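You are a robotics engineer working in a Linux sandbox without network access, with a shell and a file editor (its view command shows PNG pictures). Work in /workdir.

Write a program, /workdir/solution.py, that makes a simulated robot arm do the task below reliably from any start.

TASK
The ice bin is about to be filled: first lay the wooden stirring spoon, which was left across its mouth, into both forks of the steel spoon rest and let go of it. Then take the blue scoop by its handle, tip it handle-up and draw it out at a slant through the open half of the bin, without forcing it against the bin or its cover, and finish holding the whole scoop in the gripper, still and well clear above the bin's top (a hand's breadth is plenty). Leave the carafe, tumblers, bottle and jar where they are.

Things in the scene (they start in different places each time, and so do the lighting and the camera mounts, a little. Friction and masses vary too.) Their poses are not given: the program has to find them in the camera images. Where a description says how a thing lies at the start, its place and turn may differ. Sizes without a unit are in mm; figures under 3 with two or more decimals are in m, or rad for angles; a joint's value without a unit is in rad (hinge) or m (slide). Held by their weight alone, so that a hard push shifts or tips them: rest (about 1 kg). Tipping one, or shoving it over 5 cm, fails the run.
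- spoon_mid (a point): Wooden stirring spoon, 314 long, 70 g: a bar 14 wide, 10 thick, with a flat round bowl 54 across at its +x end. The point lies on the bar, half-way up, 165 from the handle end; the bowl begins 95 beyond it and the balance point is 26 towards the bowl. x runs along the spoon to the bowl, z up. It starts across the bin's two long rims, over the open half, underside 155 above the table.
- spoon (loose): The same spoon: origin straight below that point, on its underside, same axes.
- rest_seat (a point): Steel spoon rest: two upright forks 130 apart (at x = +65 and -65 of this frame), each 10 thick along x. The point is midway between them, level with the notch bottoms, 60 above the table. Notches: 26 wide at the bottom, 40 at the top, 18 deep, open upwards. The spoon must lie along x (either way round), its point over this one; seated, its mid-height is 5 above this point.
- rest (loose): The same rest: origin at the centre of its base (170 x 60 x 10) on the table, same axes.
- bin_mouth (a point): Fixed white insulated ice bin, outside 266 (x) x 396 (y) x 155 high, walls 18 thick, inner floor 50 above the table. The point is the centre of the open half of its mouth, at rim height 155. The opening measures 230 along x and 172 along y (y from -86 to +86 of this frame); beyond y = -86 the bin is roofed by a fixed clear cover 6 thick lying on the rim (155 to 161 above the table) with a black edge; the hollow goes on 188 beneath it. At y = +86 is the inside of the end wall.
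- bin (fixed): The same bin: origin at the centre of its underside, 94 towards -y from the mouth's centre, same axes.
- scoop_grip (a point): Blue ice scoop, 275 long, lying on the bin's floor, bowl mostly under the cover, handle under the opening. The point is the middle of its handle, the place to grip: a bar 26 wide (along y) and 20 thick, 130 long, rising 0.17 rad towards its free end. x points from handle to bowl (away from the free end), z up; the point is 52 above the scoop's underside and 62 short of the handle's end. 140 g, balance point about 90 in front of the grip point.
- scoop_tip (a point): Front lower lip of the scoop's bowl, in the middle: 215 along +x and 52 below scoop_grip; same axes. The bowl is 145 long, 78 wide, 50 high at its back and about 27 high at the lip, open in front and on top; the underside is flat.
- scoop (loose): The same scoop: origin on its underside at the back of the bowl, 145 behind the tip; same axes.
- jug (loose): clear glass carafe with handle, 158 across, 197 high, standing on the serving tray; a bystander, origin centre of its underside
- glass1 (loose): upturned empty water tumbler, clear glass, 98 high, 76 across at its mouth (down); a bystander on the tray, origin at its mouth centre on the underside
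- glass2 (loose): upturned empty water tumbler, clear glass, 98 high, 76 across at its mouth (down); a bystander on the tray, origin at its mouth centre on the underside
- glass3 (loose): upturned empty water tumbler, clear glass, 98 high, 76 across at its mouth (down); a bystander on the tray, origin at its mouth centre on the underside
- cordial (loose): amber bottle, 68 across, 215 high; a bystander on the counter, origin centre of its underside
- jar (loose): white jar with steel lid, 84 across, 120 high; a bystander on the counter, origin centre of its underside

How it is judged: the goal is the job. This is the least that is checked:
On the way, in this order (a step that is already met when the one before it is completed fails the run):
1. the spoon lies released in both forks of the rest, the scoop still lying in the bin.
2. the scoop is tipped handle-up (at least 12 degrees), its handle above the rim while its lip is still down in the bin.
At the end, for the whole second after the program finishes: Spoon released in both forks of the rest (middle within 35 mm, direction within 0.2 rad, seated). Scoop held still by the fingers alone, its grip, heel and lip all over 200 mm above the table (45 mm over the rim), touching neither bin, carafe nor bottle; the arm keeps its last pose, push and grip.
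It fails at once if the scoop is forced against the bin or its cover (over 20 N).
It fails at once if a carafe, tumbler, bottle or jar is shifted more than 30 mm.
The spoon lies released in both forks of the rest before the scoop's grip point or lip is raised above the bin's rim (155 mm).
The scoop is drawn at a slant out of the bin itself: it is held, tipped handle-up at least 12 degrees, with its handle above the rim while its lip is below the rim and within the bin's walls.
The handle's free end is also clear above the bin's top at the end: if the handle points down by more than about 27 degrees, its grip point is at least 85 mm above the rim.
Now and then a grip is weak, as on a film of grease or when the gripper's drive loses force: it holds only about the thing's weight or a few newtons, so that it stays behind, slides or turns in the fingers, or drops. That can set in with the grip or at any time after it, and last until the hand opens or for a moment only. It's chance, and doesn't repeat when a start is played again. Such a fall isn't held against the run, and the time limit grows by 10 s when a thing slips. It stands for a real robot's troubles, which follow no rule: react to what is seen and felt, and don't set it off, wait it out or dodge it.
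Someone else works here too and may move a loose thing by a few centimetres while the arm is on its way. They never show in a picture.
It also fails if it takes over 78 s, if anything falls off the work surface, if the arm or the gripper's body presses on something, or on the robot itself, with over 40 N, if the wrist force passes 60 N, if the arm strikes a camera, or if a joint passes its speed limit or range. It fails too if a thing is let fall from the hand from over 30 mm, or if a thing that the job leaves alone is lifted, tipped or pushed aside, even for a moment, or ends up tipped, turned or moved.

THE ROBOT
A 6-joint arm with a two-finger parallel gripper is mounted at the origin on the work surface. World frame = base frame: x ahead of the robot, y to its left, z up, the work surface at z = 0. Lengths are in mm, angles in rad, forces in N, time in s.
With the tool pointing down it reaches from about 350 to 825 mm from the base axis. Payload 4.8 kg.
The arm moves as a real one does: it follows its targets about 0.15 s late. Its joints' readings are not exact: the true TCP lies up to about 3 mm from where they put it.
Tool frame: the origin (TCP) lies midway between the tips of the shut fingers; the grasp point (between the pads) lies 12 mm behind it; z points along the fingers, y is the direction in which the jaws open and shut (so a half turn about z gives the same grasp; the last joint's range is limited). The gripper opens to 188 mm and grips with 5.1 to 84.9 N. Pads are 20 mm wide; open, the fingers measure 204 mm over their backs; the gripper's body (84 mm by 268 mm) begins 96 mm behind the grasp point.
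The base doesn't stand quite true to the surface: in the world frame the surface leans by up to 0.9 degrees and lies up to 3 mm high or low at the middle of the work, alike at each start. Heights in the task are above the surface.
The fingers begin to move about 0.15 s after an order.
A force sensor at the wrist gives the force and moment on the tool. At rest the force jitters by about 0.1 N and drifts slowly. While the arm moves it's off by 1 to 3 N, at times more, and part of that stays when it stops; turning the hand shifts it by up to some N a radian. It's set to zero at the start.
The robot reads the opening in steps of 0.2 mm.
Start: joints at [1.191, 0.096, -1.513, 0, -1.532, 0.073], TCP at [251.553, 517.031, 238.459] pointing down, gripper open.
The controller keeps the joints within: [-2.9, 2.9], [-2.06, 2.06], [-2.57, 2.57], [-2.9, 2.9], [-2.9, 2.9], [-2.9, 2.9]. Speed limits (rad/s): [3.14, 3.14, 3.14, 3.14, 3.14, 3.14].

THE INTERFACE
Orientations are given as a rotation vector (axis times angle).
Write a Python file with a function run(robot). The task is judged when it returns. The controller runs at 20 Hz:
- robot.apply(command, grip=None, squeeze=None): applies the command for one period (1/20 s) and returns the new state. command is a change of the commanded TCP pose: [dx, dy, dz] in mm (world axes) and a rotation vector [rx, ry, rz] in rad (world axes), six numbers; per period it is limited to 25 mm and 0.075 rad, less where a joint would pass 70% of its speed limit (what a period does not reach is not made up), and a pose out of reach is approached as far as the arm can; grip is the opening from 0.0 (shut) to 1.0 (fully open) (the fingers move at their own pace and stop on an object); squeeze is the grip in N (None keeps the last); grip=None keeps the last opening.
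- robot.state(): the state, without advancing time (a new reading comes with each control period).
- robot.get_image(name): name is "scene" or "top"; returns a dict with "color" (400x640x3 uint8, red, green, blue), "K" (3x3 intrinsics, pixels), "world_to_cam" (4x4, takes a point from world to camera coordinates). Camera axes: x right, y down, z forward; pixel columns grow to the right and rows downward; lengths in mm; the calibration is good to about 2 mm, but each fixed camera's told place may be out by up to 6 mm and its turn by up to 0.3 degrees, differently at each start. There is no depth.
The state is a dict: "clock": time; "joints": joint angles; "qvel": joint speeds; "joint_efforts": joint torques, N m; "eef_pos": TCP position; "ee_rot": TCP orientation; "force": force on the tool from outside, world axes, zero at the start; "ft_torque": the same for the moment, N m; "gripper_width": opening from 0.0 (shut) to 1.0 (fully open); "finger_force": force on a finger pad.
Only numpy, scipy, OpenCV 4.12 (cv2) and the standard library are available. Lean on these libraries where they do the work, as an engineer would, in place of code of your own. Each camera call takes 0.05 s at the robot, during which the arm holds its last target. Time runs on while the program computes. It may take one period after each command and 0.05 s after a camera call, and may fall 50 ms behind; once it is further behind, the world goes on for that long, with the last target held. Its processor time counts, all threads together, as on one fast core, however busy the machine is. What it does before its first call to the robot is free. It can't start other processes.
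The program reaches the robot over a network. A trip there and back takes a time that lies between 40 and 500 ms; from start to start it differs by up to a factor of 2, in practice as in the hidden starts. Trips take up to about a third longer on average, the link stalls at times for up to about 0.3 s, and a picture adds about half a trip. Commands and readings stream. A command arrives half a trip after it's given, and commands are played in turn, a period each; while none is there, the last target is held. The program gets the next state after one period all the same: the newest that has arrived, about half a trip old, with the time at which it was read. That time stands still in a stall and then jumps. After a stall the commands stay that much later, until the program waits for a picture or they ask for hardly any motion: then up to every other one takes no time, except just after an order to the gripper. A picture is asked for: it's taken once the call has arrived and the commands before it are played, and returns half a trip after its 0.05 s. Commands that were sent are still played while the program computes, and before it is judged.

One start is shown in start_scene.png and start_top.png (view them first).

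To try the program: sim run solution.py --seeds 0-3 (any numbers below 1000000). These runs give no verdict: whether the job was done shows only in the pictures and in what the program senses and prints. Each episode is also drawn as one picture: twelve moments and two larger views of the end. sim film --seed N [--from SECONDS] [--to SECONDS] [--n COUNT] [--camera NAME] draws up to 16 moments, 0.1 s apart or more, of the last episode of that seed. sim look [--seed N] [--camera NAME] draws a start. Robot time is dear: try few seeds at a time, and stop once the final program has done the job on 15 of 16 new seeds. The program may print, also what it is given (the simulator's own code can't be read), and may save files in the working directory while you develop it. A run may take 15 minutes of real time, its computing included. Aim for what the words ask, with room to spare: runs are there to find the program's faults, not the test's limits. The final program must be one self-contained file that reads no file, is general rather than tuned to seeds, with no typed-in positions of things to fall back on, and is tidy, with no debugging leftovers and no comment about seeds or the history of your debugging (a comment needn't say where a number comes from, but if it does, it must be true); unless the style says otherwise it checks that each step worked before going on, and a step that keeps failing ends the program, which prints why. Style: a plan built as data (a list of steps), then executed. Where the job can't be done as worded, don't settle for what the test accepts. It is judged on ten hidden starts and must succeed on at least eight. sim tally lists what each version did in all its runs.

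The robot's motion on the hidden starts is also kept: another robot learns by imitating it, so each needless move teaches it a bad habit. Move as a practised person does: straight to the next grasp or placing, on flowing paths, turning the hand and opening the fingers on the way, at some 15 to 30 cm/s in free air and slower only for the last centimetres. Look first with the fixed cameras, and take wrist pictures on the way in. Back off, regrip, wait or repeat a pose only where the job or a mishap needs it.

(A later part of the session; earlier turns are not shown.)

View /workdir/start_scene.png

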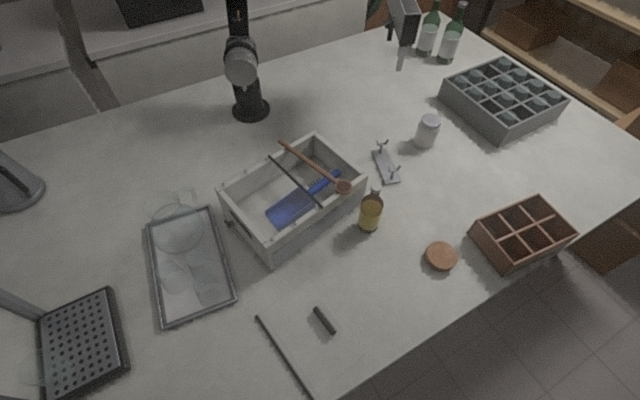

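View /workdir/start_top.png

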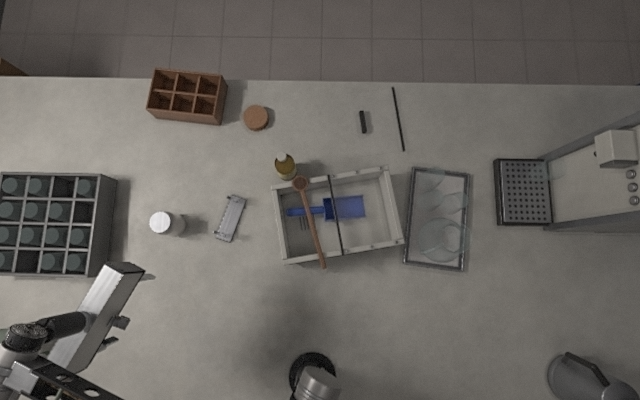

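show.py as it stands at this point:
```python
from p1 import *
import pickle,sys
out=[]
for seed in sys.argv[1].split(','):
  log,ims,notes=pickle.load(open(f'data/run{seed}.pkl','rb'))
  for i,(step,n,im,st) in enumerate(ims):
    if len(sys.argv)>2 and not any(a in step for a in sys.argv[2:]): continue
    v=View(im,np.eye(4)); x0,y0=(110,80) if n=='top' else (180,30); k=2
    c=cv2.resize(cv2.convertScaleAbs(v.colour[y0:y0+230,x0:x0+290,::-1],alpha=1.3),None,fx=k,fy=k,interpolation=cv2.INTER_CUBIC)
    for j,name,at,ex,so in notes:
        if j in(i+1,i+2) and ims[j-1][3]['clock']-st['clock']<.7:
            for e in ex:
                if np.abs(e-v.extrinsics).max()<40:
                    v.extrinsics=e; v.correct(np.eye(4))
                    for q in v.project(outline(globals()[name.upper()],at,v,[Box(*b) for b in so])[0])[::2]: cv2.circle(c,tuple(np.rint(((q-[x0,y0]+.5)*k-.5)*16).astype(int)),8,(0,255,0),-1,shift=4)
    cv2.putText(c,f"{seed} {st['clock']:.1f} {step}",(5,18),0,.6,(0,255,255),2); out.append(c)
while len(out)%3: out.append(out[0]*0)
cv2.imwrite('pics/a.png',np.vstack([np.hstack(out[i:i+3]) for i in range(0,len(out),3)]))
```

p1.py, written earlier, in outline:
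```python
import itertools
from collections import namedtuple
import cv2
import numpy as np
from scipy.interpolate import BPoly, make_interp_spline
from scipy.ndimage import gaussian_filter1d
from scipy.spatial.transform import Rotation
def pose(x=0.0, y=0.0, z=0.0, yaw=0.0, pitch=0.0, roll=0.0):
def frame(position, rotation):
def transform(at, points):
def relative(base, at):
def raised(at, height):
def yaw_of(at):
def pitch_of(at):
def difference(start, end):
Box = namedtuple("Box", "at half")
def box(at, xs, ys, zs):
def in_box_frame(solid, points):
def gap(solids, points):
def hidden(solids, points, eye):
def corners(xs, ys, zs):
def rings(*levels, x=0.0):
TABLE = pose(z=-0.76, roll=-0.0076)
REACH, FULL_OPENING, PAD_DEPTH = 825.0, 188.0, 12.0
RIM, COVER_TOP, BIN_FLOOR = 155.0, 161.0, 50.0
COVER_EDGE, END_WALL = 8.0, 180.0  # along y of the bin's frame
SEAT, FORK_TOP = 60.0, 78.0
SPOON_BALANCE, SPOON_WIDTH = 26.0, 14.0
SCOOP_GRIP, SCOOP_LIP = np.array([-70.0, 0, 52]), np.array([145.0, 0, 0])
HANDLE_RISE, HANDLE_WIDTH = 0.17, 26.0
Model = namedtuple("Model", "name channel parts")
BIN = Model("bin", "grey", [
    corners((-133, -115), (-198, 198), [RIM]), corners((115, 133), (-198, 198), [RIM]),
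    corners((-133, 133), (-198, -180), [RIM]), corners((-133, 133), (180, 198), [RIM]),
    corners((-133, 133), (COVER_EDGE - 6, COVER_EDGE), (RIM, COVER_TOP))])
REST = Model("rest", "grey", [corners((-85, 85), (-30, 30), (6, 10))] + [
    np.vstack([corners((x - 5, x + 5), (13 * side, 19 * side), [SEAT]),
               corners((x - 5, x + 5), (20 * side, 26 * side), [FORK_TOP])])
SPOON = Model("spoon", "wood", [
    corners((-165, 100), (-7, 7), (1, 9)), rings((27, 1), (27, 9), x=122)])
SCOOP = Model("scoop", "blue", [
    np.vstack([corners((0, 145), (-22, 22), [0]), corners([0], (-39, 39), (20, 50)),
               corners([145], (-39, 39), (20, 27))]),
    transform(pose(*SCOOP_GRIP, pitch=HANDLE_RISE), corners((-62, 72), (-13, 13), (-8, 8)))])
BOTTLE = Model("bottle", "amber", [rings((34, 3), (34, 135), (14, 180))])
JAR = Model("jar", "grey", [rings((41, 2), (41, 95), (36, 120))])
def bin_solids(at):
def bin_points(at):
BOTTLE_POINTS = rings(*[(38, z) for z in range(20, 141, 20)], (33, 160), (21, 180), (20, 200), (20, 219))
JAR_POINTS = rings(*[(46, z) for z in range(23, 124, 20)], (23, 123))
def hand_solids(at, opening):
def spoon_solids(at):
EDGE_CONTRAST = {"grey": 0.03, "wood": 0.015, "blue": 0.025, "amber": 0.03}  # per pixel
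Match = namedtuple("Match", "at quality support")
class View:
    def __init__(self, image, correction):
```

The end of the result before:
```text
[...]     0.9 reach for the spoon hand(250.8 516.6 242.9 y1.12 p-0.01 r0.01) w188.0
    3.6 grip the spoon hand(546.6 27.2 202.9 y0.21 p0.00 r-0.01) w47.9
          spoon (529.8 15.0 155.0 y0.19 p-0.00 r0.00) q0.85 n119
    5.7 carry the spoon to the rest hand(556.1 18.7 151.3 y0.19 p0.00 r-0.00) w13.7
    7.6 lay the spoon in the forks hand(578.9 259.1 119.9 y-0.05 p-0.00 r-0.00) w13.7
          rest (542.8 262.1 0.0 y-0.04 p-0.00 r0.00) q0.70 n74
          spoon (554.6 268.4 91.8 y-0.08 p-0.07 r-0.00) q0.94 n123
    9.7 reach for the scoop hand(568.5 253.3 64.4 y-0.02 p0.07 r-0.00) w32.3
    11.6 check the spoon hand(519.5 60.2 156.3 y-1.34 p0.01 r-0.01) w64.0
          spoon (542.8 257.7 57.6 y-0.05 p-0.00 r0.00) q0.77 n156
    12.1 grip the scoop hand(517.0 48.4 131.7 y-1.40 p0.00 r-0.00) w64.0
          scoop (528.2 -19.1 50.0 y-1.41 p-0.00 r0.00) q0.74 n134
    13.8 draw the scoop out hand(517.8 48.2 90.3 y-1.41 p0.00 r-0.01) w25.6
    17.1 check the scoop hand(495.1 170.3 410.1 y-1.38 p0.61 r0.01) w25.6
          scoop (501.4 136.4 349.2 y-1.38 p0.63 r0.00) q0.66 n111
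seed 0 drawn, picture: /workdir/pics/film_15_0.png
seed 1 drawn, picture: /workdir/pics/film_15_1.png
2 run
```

```bash
cd /workdir; python3 show.py 1; cat > lg.py <<'E'
import pickle,sys,numpy as np
np.set_printoptions(precision=3,suppress=True,linewidth=200)
log,ims,notes=pickle.load(open(f'data/run{sys.argv[1]}.pkl','rb'))
for i,(step,c,g,s) in enumerate(log):
    if float(sys.argv[2])<=s['clock']<=float(sys.argv[3]) and i%int(sys.argv[4])==0: print(f"{s['clock']:.2f}",step[:5],s['eef_pos'].round(0),s['force'].round(1),s['ft_torque'],round(s['gripper_width']*188,1),round(s['finger_force'],1),s['joints'][2:].round(1))
E
python3 lg.py 1 3.5 18 2
```

View /workdir/pics/a.png

```text
3.61 reach [547.  29. 202.] [-3.1  0.5 -2.2] [ 0.154 -0.016 -0.016] 47.9 0.0 [-1.6 -0.  -1.5 -0.1]
4.22 grip  [556.  20. 191.] [-3.8 -0.4  0. ] [ 0.013  0.034 -0.001] 47.9 0.0 [-1.6 -0.  -1.4 -0.1]
4.32 grip  [556.  20. 190.] [-3.7 -0.3 -0. ] [ 0.007  0.024 -0.006] 47.9 0.0 [-1.6 -0.  -1.4 -0.1]
4.44 grip  [556.  20. 190.] [-3.9 -0.4  0.1] [ 0.035  0.037 -0.015] 47.9 0.0 [-1.6 -0.  -1.4 -0.1]
4.53 grip  [557.  20. 190.] [-3.7 -0.3  0.2] [ 0.021  0.037 -0.011] 47.9 0.0 [-1.6 -0.  -1.4 -0.1]
4.63 grip  [559.  20. 188.] [-2.1 -0.4  1.5] [ 0.015  0.005 -0.022] 47.9 0.0 [-1.6 -0.  -1.4 -0.1]
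4.72 grip  [558.  20. 179.] [-3.3 -0.7  0.7] [ 0.021  0.014 -0.019] 47.9 0.0 [-1.7 -0.  -1.4 -0.1]
4.83 grip  [557.  20. 170.] [-3.6 -0.3  0.1] [ 0.011  0.03  -0.003] 47.9 0.0 [-1.7 -0.  -1.4 -0.1]
4.94 grip  [557.  20. 164.] [-3.8 -0.7  0.2] [ 0.015  0.026 -0.01 ] 47.9 0.0 [-1.7 -0.  -1.4 -0.1]
5.04 grip  [556.  20. 159.] [-4.1 -0.4  0.2] [ 0.015  0.024 -0.014] 47.9 0.0 [-1.7 -0.  -1.4 -0.1]
5.12 grip  [556.  20. 155.] [-3.7 -0.6  0. ] [ 0.007  0.024 -0.008] 47.9 0.0 [-1.7 -0.  -1.4 -0.1]
5.23 grip  [556.  20. 152.] [-3.4  0.2 -0.2] [-0.008  0.014 -0.016] 47.9 0.0 [-1.7 -0.  -1.4 -0.1]
5.33 grip  [556.  20. 151.] [-3.8 -0.4  0.1] [ 0.014  0.013 -0.01 ] 47.9 0.0 [-1.7 -0.  -1.4 -0.1]
5.44 grip  [556.  20. 151.] [-3.5 -0.4  0.3] [ 0.005  0.018 -0.009] 46.2 0.0 [-1.7 -0.  -1.4 -0.1]
5.53 grip  [556.  20. 150.] [-3.6 -0.4  0.5] [ 0.003  0.009 -0.002] 29.5 0.0 [-1.7 -0.  -1.4 -0.1]
5.63 grip  [556.  20. 150.] [-3.5 -0.7  0.5] [-0.079 -0.007 -0.021] 13.7 40.0 [-1.7 -0.  -1.4 -0.1]
5.72 grip  [556.  20. 150.] [-3.8 -0.2  0.4] [ 0.035  0.01  -0.001] 13.7 40.0 [-1.7 -0.  -1.4 -0.1]
5.83 carry [556.  20. 150.] [-3.8 -0.3  0.5] [ 0.041  0.019 -0.019] 13.7 40.0 [-1.7 -0.  -1.4 -0.1]
5.93 carry [556.  20. 150.] [-3.8 -0.3  0.4] [ 0.03   0.008 -0.022] 13.7 40.0 [-1.7 -0.  -1.4 -0.1]
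6.03 carry [556.  20. 150.] [-3.8 -0.3  0.5] [ 0.028 -0.006 -0.003] 13.7 40.0 [-1.7 -0.  -1.4 -0.1]
6.12 carry [556.  20. 150.] [-3.8 -0.1  0.4] [ 0.023  0.016 -0.001] 13.7 40.0 [-1.7 -0.  -1.4 -0.1]
6.24 carry [554.  20. 151.] [-4.4  0.3 -1.9] [ 0.02   0.046 -0.003] 13.7 40.0 [-1.7 -0.  -1.4 -0.1]
6.33 carry [553.  21. 159.] [-4.5 -1.7 -3.6] [-0.086  0.024 -0.007] 13.7 40.0 [-1.7 -0.  -1.4 -0.1]
6.44 carry [556.  30. 177.] [-2.8 -1.2 -0.7] [-0.095 -0.004  0.003] 13.7 40.0 [-1.7 -0.  -1.4 -0. ]
6.54 carry [559.  46. 194.] [-3.8 -0.3 -1.1] [-0.064 -0.017 -0.004] 13.7 40.0 [-1.6 -0.  -1.5  0. ]
6.63 carry [561.  65. 208.] [-3.6 -1.9  1.4] [-0.046  0.02  -0.02 ] 13.7 40.0 [-1.6 -0.  -1.5  0.1]
6.73 carry [563.  89. 215.] [-4.6 -3.3  1.6] [-0.023  0.021 -0.017] 13.7 40.0 [-1.6 -0.  -1.5  0.1]
6.83 carry [566. 115. 217.] [-4.7  0.4 -3.4] [ 0.019  0.024 -0.025] 13.7 40.0 [-1.5 -0.  -1.5  0.2]
6.94 carry [568. 143. 215.] [-5.4  0.7  0.5] [ 0.019 -0.005 -0.005] 13.7 40.0 [-1.5 -0.  -1.5  0.3]
7.03 carry [570. 166. 209.] [-4.1  0.2  0.1] [ 0.055  0.025 -0.013] 13.7 40.0 [-1.5 -0.  -1.5  0.3]
7.12 carry [572. 188. 199.] [-5.5  2.3  1.4] [ 0.02   0.01  -0.028] 13.7 40.0 [-1.5 -0.  -1.5  0.4]
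7.24 carry [575. 214. 183.] [-4.9 -1.1 -1.5] [ 0.054  0.015 -0.025] 13.7 40.0 [-1.5 -0.  -1.4  0.4]
7.33 carry [577. 232. 166.] [-5.8 -0.7 -0.3] [ 0.031  0.055 -0.025] 13.7 40.0 [-1.5 -0.  -1.4  0.5]
7.44 carry [578. 251. 145.] [-5.1  3.7  1.1] [ 0.301  0.085 -0.011] 13.7 40.0 [-1.5 -0.  -1.4  0.5]
7.53 carry [579. 257. 128.] [-5.5 -0.7 -2.1] [ 0.032 -0.013 -0.04 ] 13.7 40.0 [-1.5 -0.  -1.3  0.5]
8.20 lay t [578. 261.  94.] [-4.4  0.1 -0.7] [-0.004  0.004 -0.017] 13.7 40.0 [-1.5 -0.  -1.3  0.6]
8.29 lay t [578. 261.  94.] [-4.9 -0.  -0.2] [ 0.003 -0.004 -0.025] 13.7 40.0 [-1.5 -0.  -1.3  0.6]
8.40 lay t [579. 260.  94.] [-4.4 -0.3 -0.3] [ 0.004  0.013 -0.02 ] 13.7 40.0 [-1.5 -0.  -1.3  0.6]
8.50 lay t [578. 259.  93.] [-3.5  0.4 -0.2] [ 0.052 -0.08  -0.035] 13.7 40.0 [-1.5 -0.  -1.3  0.5]
8.59 lay t [574. 257.  91.] [-5.5  0.4 -1.7] [ 0.001  0.031 -0.011] 13.7 40.0 [-1.5 -0.  -1.3  0.5]
8.70 lay t [571. 255.  90.] [-4.2 -0.2 -0.6] [-0.    -0.07  -0.026] 13.7 40.0 [-1.5  0.  -1.3  0.5]
8.78 lay t [570. 254.  87.] [-4.  -0.1 -0.4] [ 0.017 -0.051 -0.046] 13.7 40.0 [-1.5  0.  -1.3  0.5]
8.88 lay t [569. 251.  82.] [-4.6 -0.5 -1. ] [ 0.013 -0.082 -0.034] 13.7 40.0 [-1.5  0.  -1.3  0.5]
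8.99 lay t [570. 252.  79.] [-4.8  0.1 -0.9] [ 0.065 -0.062 -0.042] 13.7 40.0 [-1.5  0.  -1.3  0.5]
9.09 lay t [570. 253.  75.] [-4.4 -0.2 -0.9] [ 0.031 -0.078 -0.027] 13.7 40.0 [-1.5  0.  -1.3  0.5]
9.18 lay t [570. 253.  70.] [-4.2 -0.  -0.4] [ 0.009 -0.1   -0.035] 13.7 40.0 [-1.5  0.  -1.3  0.5]
9.29 lay t [569. 252.  65.] [-4.   0.5 -1. ] [-0.004 -0.097 -0.024] 13.7 40.0 [-1.5  0.  -1.3  0.5]
9.40 lay t [569. 252.  63.] [-4.5  0.1 -1.2] [ 0.006 -0.094 -0.018] 13.7 40.0 [-1.5  0.  -1.3  0.5]
9.48 lay t [569. 253.  62.] [-4.3  0.  -0.9] [-0.014 -0.11  -0.014] 13.7 40.0 [-1.5  0.  -1.3  0.5]
9.59 lay t [569. 253.  62.] [-4.3  0.1  0.6] [ 0.001 -0.064 -0.018] 20.4 0.0 [-1.5  0.  -1.3  0.5]
9.68 reach [568. 254.  62.] [-4.1 -0.2  0.3] [ 0.01  -0.053  0.004] 39.5 0.0 [-1.5  0.  -1.3  0.5]
9.80 reach [568. 254.  62.] [-4.4 -0.2  0.8] [ 0.005 -0.071 -0.018] 47.3 0.0 [-1.5  0.  -1.3  0.5]
9.89 reach [568. 254.  61.] [-4.3 -0.3  0.2] [ 0.009 -0.085 -0.031] 47.9 0.0 [-1.5  0.  -1.3  0.5]
9.98 reach [568. 254.  61.] [-4.4 -0.   0.3] [-0.011 -0.075 -0.027] 53.3 0.0 [-1.5  0.  -1.3  0.5]
10.10 reach [566. 253.  62.] [-2.4  0.2 -0.5] [ 0.04  -0.165 -0.026] 63.1 0.0 [-1.5  0.  -1.3  0.5]
10.18 reach [563. 252.  68.] [-4.8  0.5 -0.5] [-0.002 -0.063 -0.016] 63.7 0.0 [-1.5  0.  -1.3  0.5]
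10.30 reach [564. 251.  92.] [-1.  -1.6  0.6] [ 0.058 -0.104 -0.016] 64.0 0.0 [-1.5  0.  -1.4  0.5]
10.38 reach [562. 248. 112.] [-3.3 -0.2  0.4] [ 0.045 -0.112 -0.029] 64.0 0.0 [-1.5  0.  -1.4  0.6]
10.49 reach [559. 240. 137.] [-3.4  1.3 -0.2] [ 0.216  0.003 -0.049] 64.0 0.0 [-1.5  0.  -1.4  0.6]
10.60 reach [557. 225. 160.] [-2.7  0.6  0. ] [ 0.017 -0.047 -0.038] 64.0 0.0 [-1.5  0.  -1.5  0.7]
10.69 reach [555. 212. 176.] [-5.6 -1.1  1.3] [ 0.008 -0.045 -0.067] 64.0 0.0 [-1.5  0.  -1.5  0.8]
10.79 reach [551. 197. 188.] [-6.8  3.3  0.4] [-0.005 -0.049 -0.044] 64.0 0.0 [-1.5  0.  -1.5  0.8]
10.88 reach [548. 182. 195.] [-7.1  1.  -0.1] [-0.042 -0.028 -0.048] 64.0 0.0 [-1.5  0.  -1.5  0.9]
10.99 reach [543. 164. 201.] [-5.8  0.6  1.6] [-0.021 -0.054 -0.068] 64.0 0.0 [-1.6  0.  -1.5  1. ]
11.09 reach [538. 147. 203.] [-8.3  0.6  1.7] [-0.016  0.031 -0.072] 64.0 0.0 [-1.6  0.  -1.5  1.1]
11.18 reach [535. 132. 203.] [-7.2  3.1  1.4] [-0.008 -0.014 -0.074] 64.0 0.0 [-1.6  0.  -1.5  1.2]
11.30 reach [530. 113. 199.] [-7.7  4.8  1.4] [-0.019  0.022 -0.086] 64.0 0.0 [-1.6  0.  -1.5  1.3]
11.40 reach [527.  97. 192.] [-5.6  3.  -1.6] [-0.018  0.028 -0.106] 64.0 0.0 [-1.7  0.  -1.5  1.4]
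11.50 reach [523.  81. 179.] [-7.4  3.3  0. ] [-0.023  0.031 -0.109] 64.0 0.0 [-1.7  0.  -1.4  1.5]
11.59 reach [521.  68. 164.] [-9.   4.8 -0.2] [-0.036  0.053 -0.116] 64.0 0.0 [-1.8  0.  -1.4  1.5]
12.27 grip  [517.  49. 130.] [-6.4  4.9 -0. ] [ 0.001  0.036 -0.129] 64.0 0.0 [-1.8 -0.  -1.3  1.6]
12.36 grip  [517.  49. 130.] [-6.4  4.8  0.2] [ 0.013  0.038 -0.105] 64.0 0.0 [-1.8 -0.  -1.3  1.6]
12.46 grip  [517.  49. 130.] [-6.6  4.7  0.3] [ 0.028  0.053 -0.114] 64.0 0.0 [-1.8 -0.  -1.3  1.6]
12.56 grip  [517.  49. 130.] [-6.2  4.8  1.1] [ 0.008  0.019 -0.129] 64.0 0.0 [-1.8 -0.  -1.3  1.6]
12.67 grip  [518.  49. 126.] [-6.2  4.8  1.9] [ 0.002  0.042 -0.121] 64.0 0.0 [-1.8 -0.  -1.3  1.6]
12.76 grip  [518.  49. 120.] [-7.4  4.4  1.9] [ 0.002  0.023 -0.134] 64.0 0.0 [-1.8 -0.  -1.3  1.6]
12.86 grip  [518.  49. 112.] [-6.4  4.9 -0.5] [ 0.007  0.031 -0.123] 64.0 0.0 [-1.8 -0.  -1.3  1.6]
12.96 grip  [518.  49. 105.] [-6.1  5.4  0.6] [ 0.019  0.021 -0.114] 64.0 0.0 [-1.8 -0.  -1.3  1.6]
13.05 grip  [518.  49. 100.] [-6.8  5.1  0.6] [ 0.021  0.021 -0.125] 64.0 0.0 [-1.9 -0.  -1.3  1.6]
13.16 grip  [518.  49.  96.] [-7.   5.1  0.4] [ 0.021  0.019 -0.115] 64.0 0.0 [-1.9 -0.  -1.3  1.6]
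13.26 grip  [518.  49.  92.] [-6.   5.5 -0.3] [-0.     0.041 -0.113] 64.0 0.0 [-1.9 -0.  -1.3  1.6]
13.36 grip  [518.  49.  90.] [-6.3  5.   0.1] [ 0.001  0.028 -0.129] 64.0 0.0 [-1.9 -0.  -1.3  1.6]
13.46 grip  [518.  49.  89.] [-6.4  4.8  0.3] [ 0.015  0.041 -0.124] 64.0 0.0 [-1.9 -0.  -1.3  1.6]
13.57 grip  [518.  49.  89.] [-6.3  4.9  0.4] [ 0.011  0.017 -0.126] 55.7 0.0 [-1.9 -0.  -1.3  1.6]
13.66 grip  [518.  49.  89.] [-6.3  5.   0.3] [ 0.013  0.039 -0.104] 35.8 0.0 [-1.9 -0.  -1.3  1.6]
13.74 grip  [518.  49.  89.] [-6.2  4.9  0.5] [ 0.046  0.023 -0.129] 25.6 75.0 [-1.9 -0.  -1.3  1.6]
13.87 draw  [518.  49.  89.] [-6.3  5.1  0.3] [ 0.014  0.016 -0.106] 25.6 75.0 [-1.9 -0.  -1.3  1.6]
13.96 draw  [518.  49.  89.] [-6.5  5.1  0.3] [ 0.005 -0.001 -0.121] 25.6 75.0 [-1.9 -0.  -1.3  1.6]
14.06 draw  [518.  49.  89.] [-6.4  5.1  0.2] [ 0.011 -0.008 -0.128] 25.6 75.0 [-1.9 -0.  -1.3  1.6]
14.16 draw  [518.  49.  89.] [-6.3  5.2  0.5] [ 0.    -0.001 -0.146] 25.6 75.0 [-1.9 -0.  -1.3  1.6]
14.27 draw  [517.  49.  89.] [-6.6  4.3  2.2] [-0.372 -0.095 -0.173] 25.6 75.0 [-1.9 -0.  -1.3  1.6]
14.36 draw  [516.  49.  92.] [-7.5  4.2  1.5] [-0.662 -0.139 -0.128] 25.6 75.0 [-1.9  0.  -1.3  1.6]
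14.46 draw  [516.  48.  98.] [-7.2  6.2  0.7] [-0.628 -0.069 -0.211] 25.6 75.0 [-1.8  0.  -1.3  1.5]
14.56 draw  [517.  46. 107.] [-7.3  5.4  0.1] [-0.504  0.002 -0.206] 25.6 75.0 [-1.8  0.1 -1.3  1.5]
14.65 draw  [517.  44. 117.] [-6.1  3.7  0. ] [-0.267 -0.06  -0.125] 25.6 75.0 [-1.8  0.1 -1.3  1.4]
14.76 draw  [517.  45. 128.] [-5.5  4.9 -1.1] [-0.086  0.031 -0.118] 25.6 75.0 [-1.8  0.2 -1.4  1.4]
14.86 draw  [516.  49. 138.] [-6.2  3.5  1. ] [-0.24  -0.01  -0.114] 25.6 75.0 [-1.8  0.2 -1.4  1.4]
14.97 draw  [516.  56. 148.] [-6.7  2.8  0. ] [-0.314 -0.001 -0.124] 25.6 75.0 [-1.7  0.3 -1.4  1.4]
15.06 draw  [514.  62. 155.] [-6.2  4.4 -0.1] [-0.327 -0.033 -0.102] 25.6 75.0 [-1.7  0.3 -1.4  1.3]
15.16 draw  [513.  70. 163.] [-6.5  3.5 -0.7] [-0.361 -0.011 -0.109] 25.6 75.0 [-1.7  0.3 -1.5  1.3]
15.27 draw  [511.  77. 170.] [-6.6  4.2 -0.9] [-0.493 -0.031 -0.102] 25.6 75.0 [-1.7  0.3 -1.5  1.3]
15.36 draw  [510.  84. 177.] [-5.6  2.3 -0.7] [-0.473 -0.044 -0.069] 25.6 75.0 [-1.7  0.4 -1.5  1.3]
15.46 draw  [508.  92. 184.] [-6.7  3.3 -0.7] [-0.546 -0.028 -0.089] 25.6 75.0 [-1.7  0.4 -1.5  1.3]
15.53 draw  [507.  98. 190.] [-6.7  3.8 -0.6] [-0.571 -0.031 -0.09 ] 25.6 75.0 [-1.7  0.4 -1.5  1.3]
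15.66 draw  [506. 107. 199.] [-7.1  3.9 -1.3] [-0.647 -0.045 -0.075] 25.6 75.0 [-1.7  0.5 -1.6  1.3]
15.77 draw  [504. 115. 208.] [-6.2  3.8 -3.1] [-0.687 -0.061 -0.088] 25.6 75.0 [-1.7  0.5 -1.6  1.3]
15.86 draw  [504. 122. 217.] [-7.   2.3 -1. ] [-0.761 -0.051 -0.09 ] 25.6 75.0 [-1.7  0.5 -1.6  1.3]
15.96 draw  [503. 129. 228.] [-6.  2. -0.] [-0.794 -0.068 -0.061] 25.6 75.0 [-1.7  0.6 -1.6  1.3]
16.07 draw  [502. 137. 240.] [-7.   1.9 -3.4] [-0.826 -0.083 -0.095] 25.6 75.0 [-1.6  0.6 -1.6  1.3]
16.16 draw  [501. 142. 254.] [-6.6  3.5 -0.4] [-0.892 -0.065 -0.074] 25.6 75.0 [-1.6  0.6 -1.7  1.3]
16.24 draw  [501. 147. 267.] [-6.   4.6 -1.6] [-0.837 -0.085 -0.073] 25.6 75.0 [-1.6  0.6 -1.7  1.3]
16.37 draw  [499. 155. 288.] [-6.6  2.7 -1.1] [-0.866 -0.075 -0.069] 25.6 75.0 [-1.6  0.6 -1.7  1.4]
16.46 draw  [499. 159. 304.] [-6.2  3.  -1.6] [-0.822 -0.066 -0.058] 25.6 75.0 [-1.6  0.6 -1.7  1.4]
16.56 draw  [498. 163. 320.] [-6.3  2.3 -2.3] [-0.837 -0.062 -0.061] 25.6 75.0 [-1.5  0.6 -1.7  1.4]
16.67 draw  [497. 167. 339.] [-6.1  1.4 -0.4] [-0.837 -0.054 -0.063] 25.6 75.0 [-1.5  0.6 -1.8  1.4]
16.77 draw  [497. 169. 356.] [-5.9  2.4 -0.4] [-0.816 -0.075 -0.075] 25.6 75.0 [-1.5  0.6 -1.8  1.5]
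16.86 draw  [497. 171. 372.] [-5.2  2.3 -2.2] [-0.842 -0.081 -0.074] 25.6 75.0 [-1.4  0.6 -1.8  1.5]
16.96 draw  [496. 172. 390.] [-5.4  2.3  1.6] [-0.802 -0.053 -0.081] 25.6 75.0 [-1.4  0.6 -1.8  1.5]
17.07 draw  [495. 173. 408.] [-7.7  2.8 -0. ] [-0.728 -0.01  -0.044] 25.6 75.0 [-1.4  0.6 -1.8  1.5]
17.64 check [496. 173. 423.] [-6.2  2.6 -0.9] [-0.767 -0.061 -0.084] 25.6 75.0 [-1.3  0.6 -1.9  1.6]
17.76 check [496. 173. 423.] [-6.1  2.7 -0.8] [-0.788 -0.042 -0.094] 25.6 75.0 [-1.3  0.6 -1.9  1.6]
17.85 check [496. 173. 423.] [-6.   2.7 -0.7] [-0.78  -0.083 -0.085] 25.6 75.0 [-1.3  0.6 -1.9  1.6]
17.96 check [496. 173. 423.] [-6.1  2.8 -0.9] [-0.789 -0.068 -0.08 ] 25.6 75.0 [-1.3  0.6 -1.9  1.6]
```

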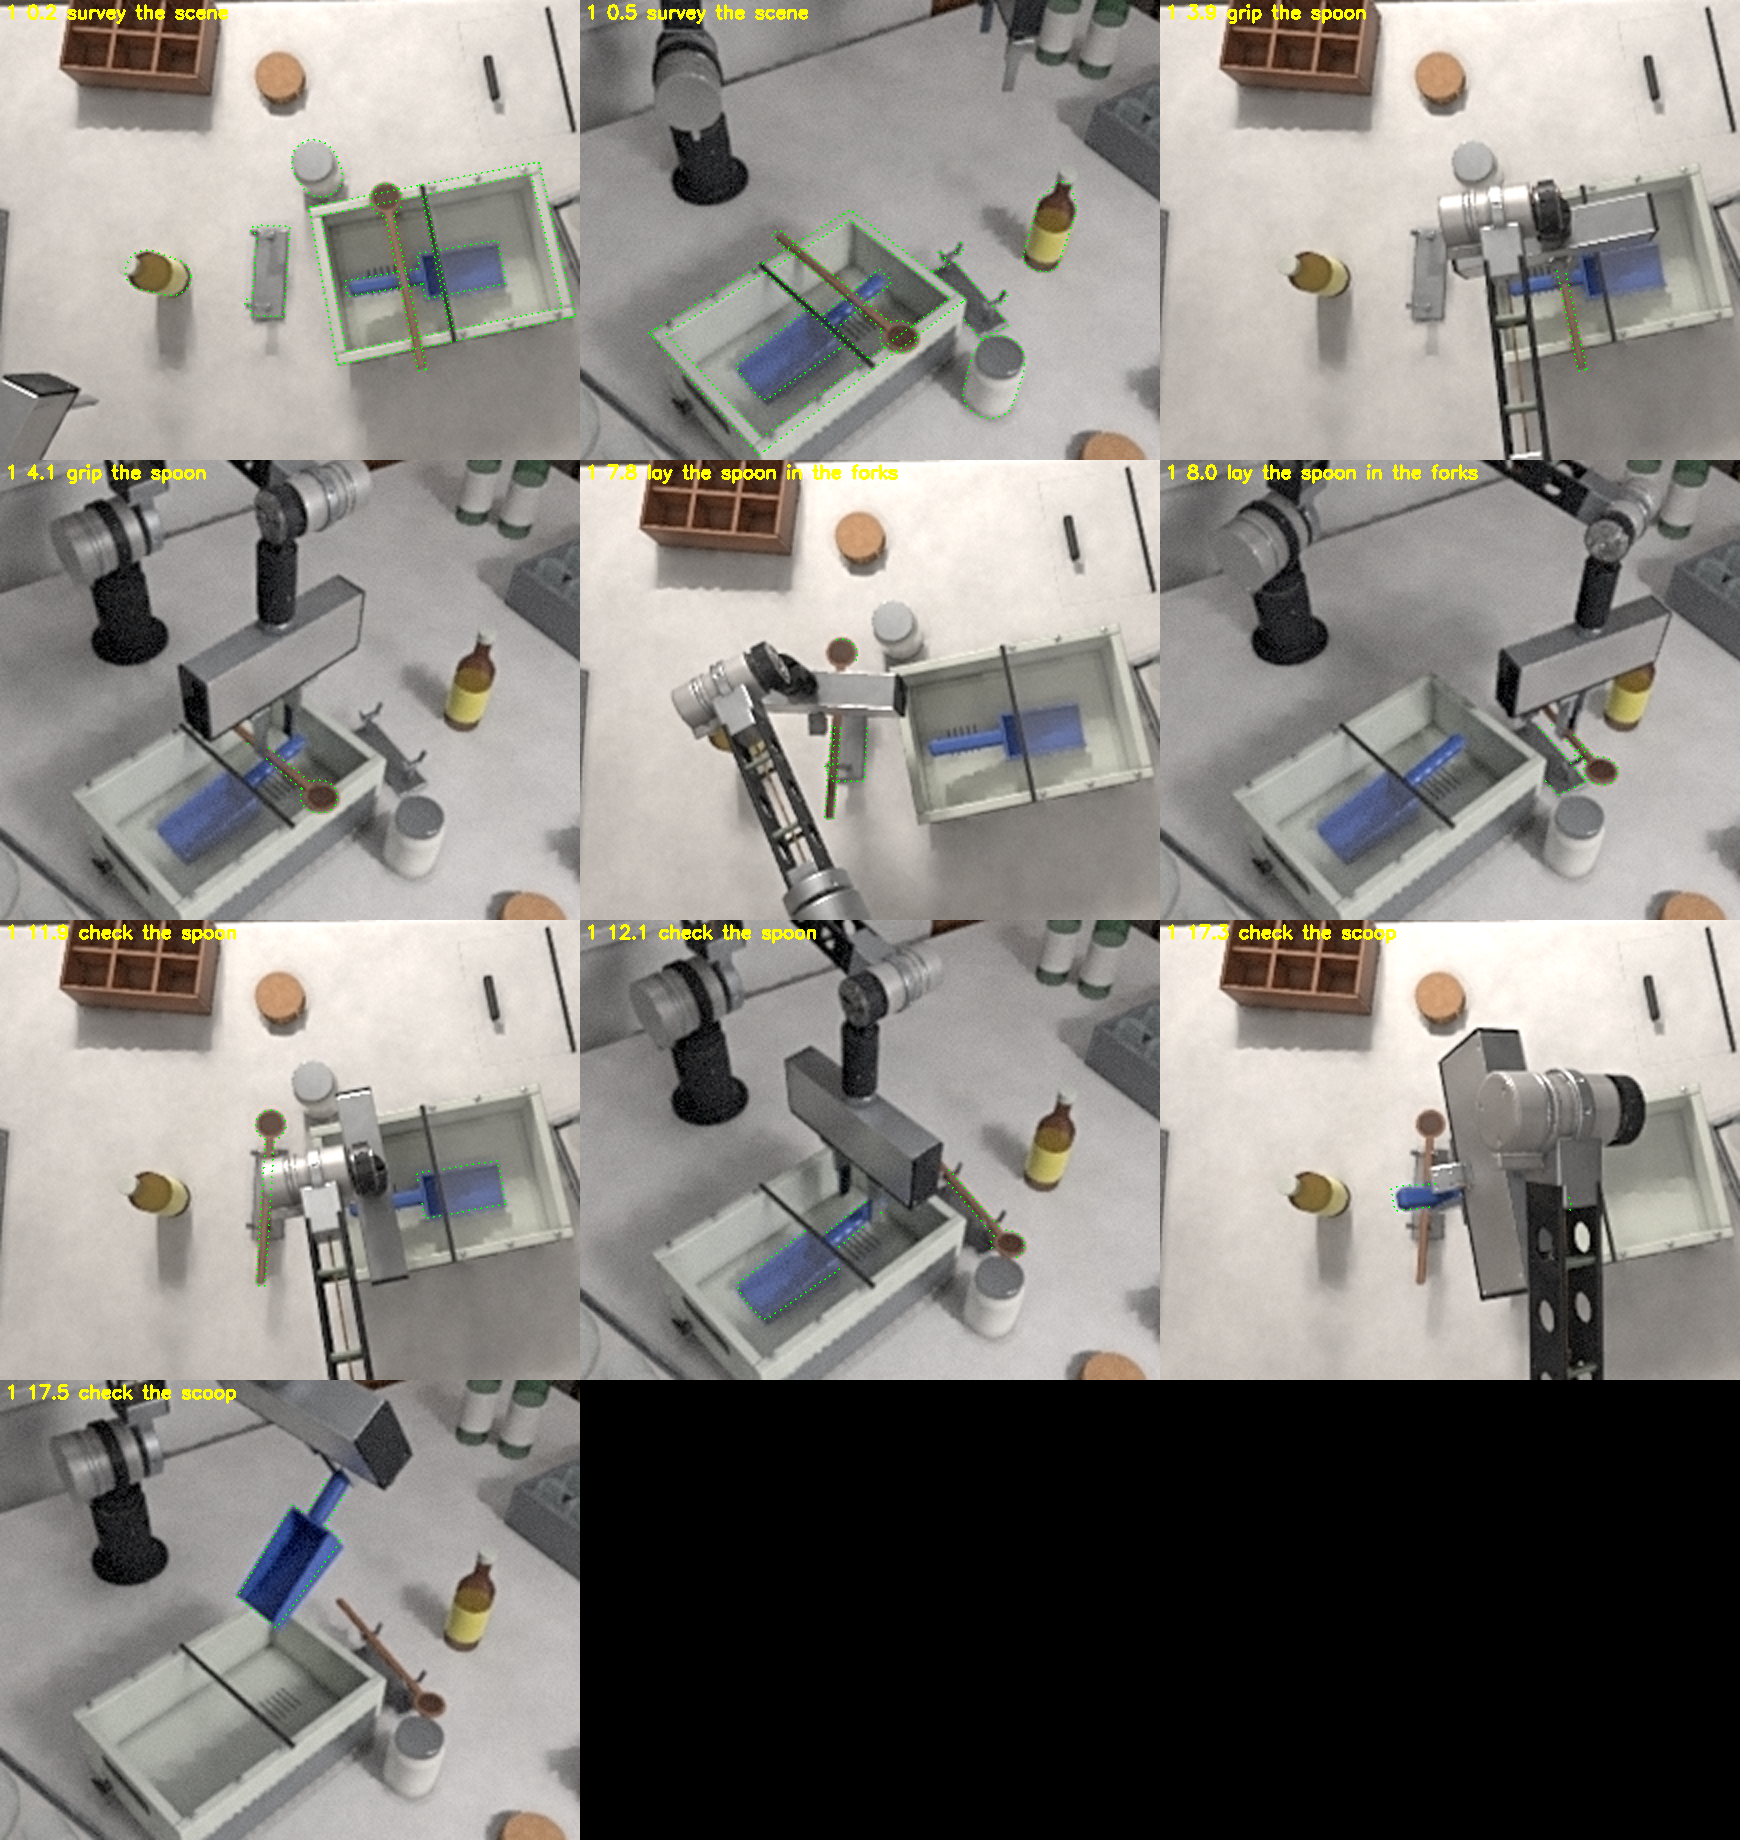

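```bash
cd /workdir; cat > kin.py <<'E'
from p1 import *
import pickle
from scipy.optimize import least_squares
log,ims,notes=pickle.load(open('data/run1.pkl','rb'))
S=[l[3] for l in log]; q=np.array([s['joints'] for s in S]); P=np.array([s['eef_pos'] for s in S]); Z=Rotation.from_rotvec([s['ee_rot'] for s in S]).as_matrix()[:,:,2]
for s2 in(1,-1):
 for s3 in (1,-1):
  def f(x):
    L,h,a,b,o=x; W=P-L*Z; t1=s2*q[:,1]; t2=t1+s3*q[:,2]
    r=a*np.sin(t1)+b*np.sin(t2); z=h+a*np.cos(t1)+b*np.cos(t2)
    return (W-np.c_[r*np.cos(q[:,0])-o*np.sin(q[:,0]),r*np.sin(q[:,0])+o*np.cos(q[:,0]),z]).ravel()
  r=least_squares(f,[350,250,400,400,0]); print(s2,s3,r.x.round(1),np.abs(r.fun).max().round(2))
out=[]
for i in (0,4,8,1,3,7):
    step,n,im,s=ims[i]; v=View(im,np.eye(4)); H=relative(TABLE,frame(s['eef_pos'],Rotation.from_rotvec(s['ee_rot']))@pose(roll=np.pi))
    k=4;c=cv2.resize(cv2.convertScaleAbs(v.colour[...,::-1],alpha=1.3),None,fx=k,fy=k,interpolation=cv2.INTER_CUBIC)
    for b in hand_solids(H,s['gripper_width']*188)+[box(H,(-85,-42),(-22,22),(108,150))]:
        C=corners(*np.c_[-b.half,b.half]); p=((v.project(transform(b.at,C))+.5)*k).astype(int)
        for a in range(8):
            for d in(1,2,4):
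                if not a&d: cv2.line(c,tuple(p[a]),tuple(p[a|d]),(0,255,0))
    x,y=(v.project(transform(H,[0,0,130]))*k).astype(int); x=np.clip(x-320,0,2560-640);y=np.clip(y-320,0,1600-640); out.append(c[y:y+640,x:x+640])
cv2.imwrite('pics/a.png',np.vstack([np.hstack(out[:3]),np.hstack(out[3:])]))
E
python3 kin.py
```

View /workdir/pics/a.png

```text
1 1 [ 443.2  140.6  494.7 -503.8  -48.2] 290.02
1 -1 [368.1 237.7 385.7 535.9 -40.1] 25.01
-1 1 [ 492.6  989.1 -403.9 -516.2  -53.5] 368.17
-1 -1 [ 394.7  941.4 -391.7  511.   -43. ] 325.37
```

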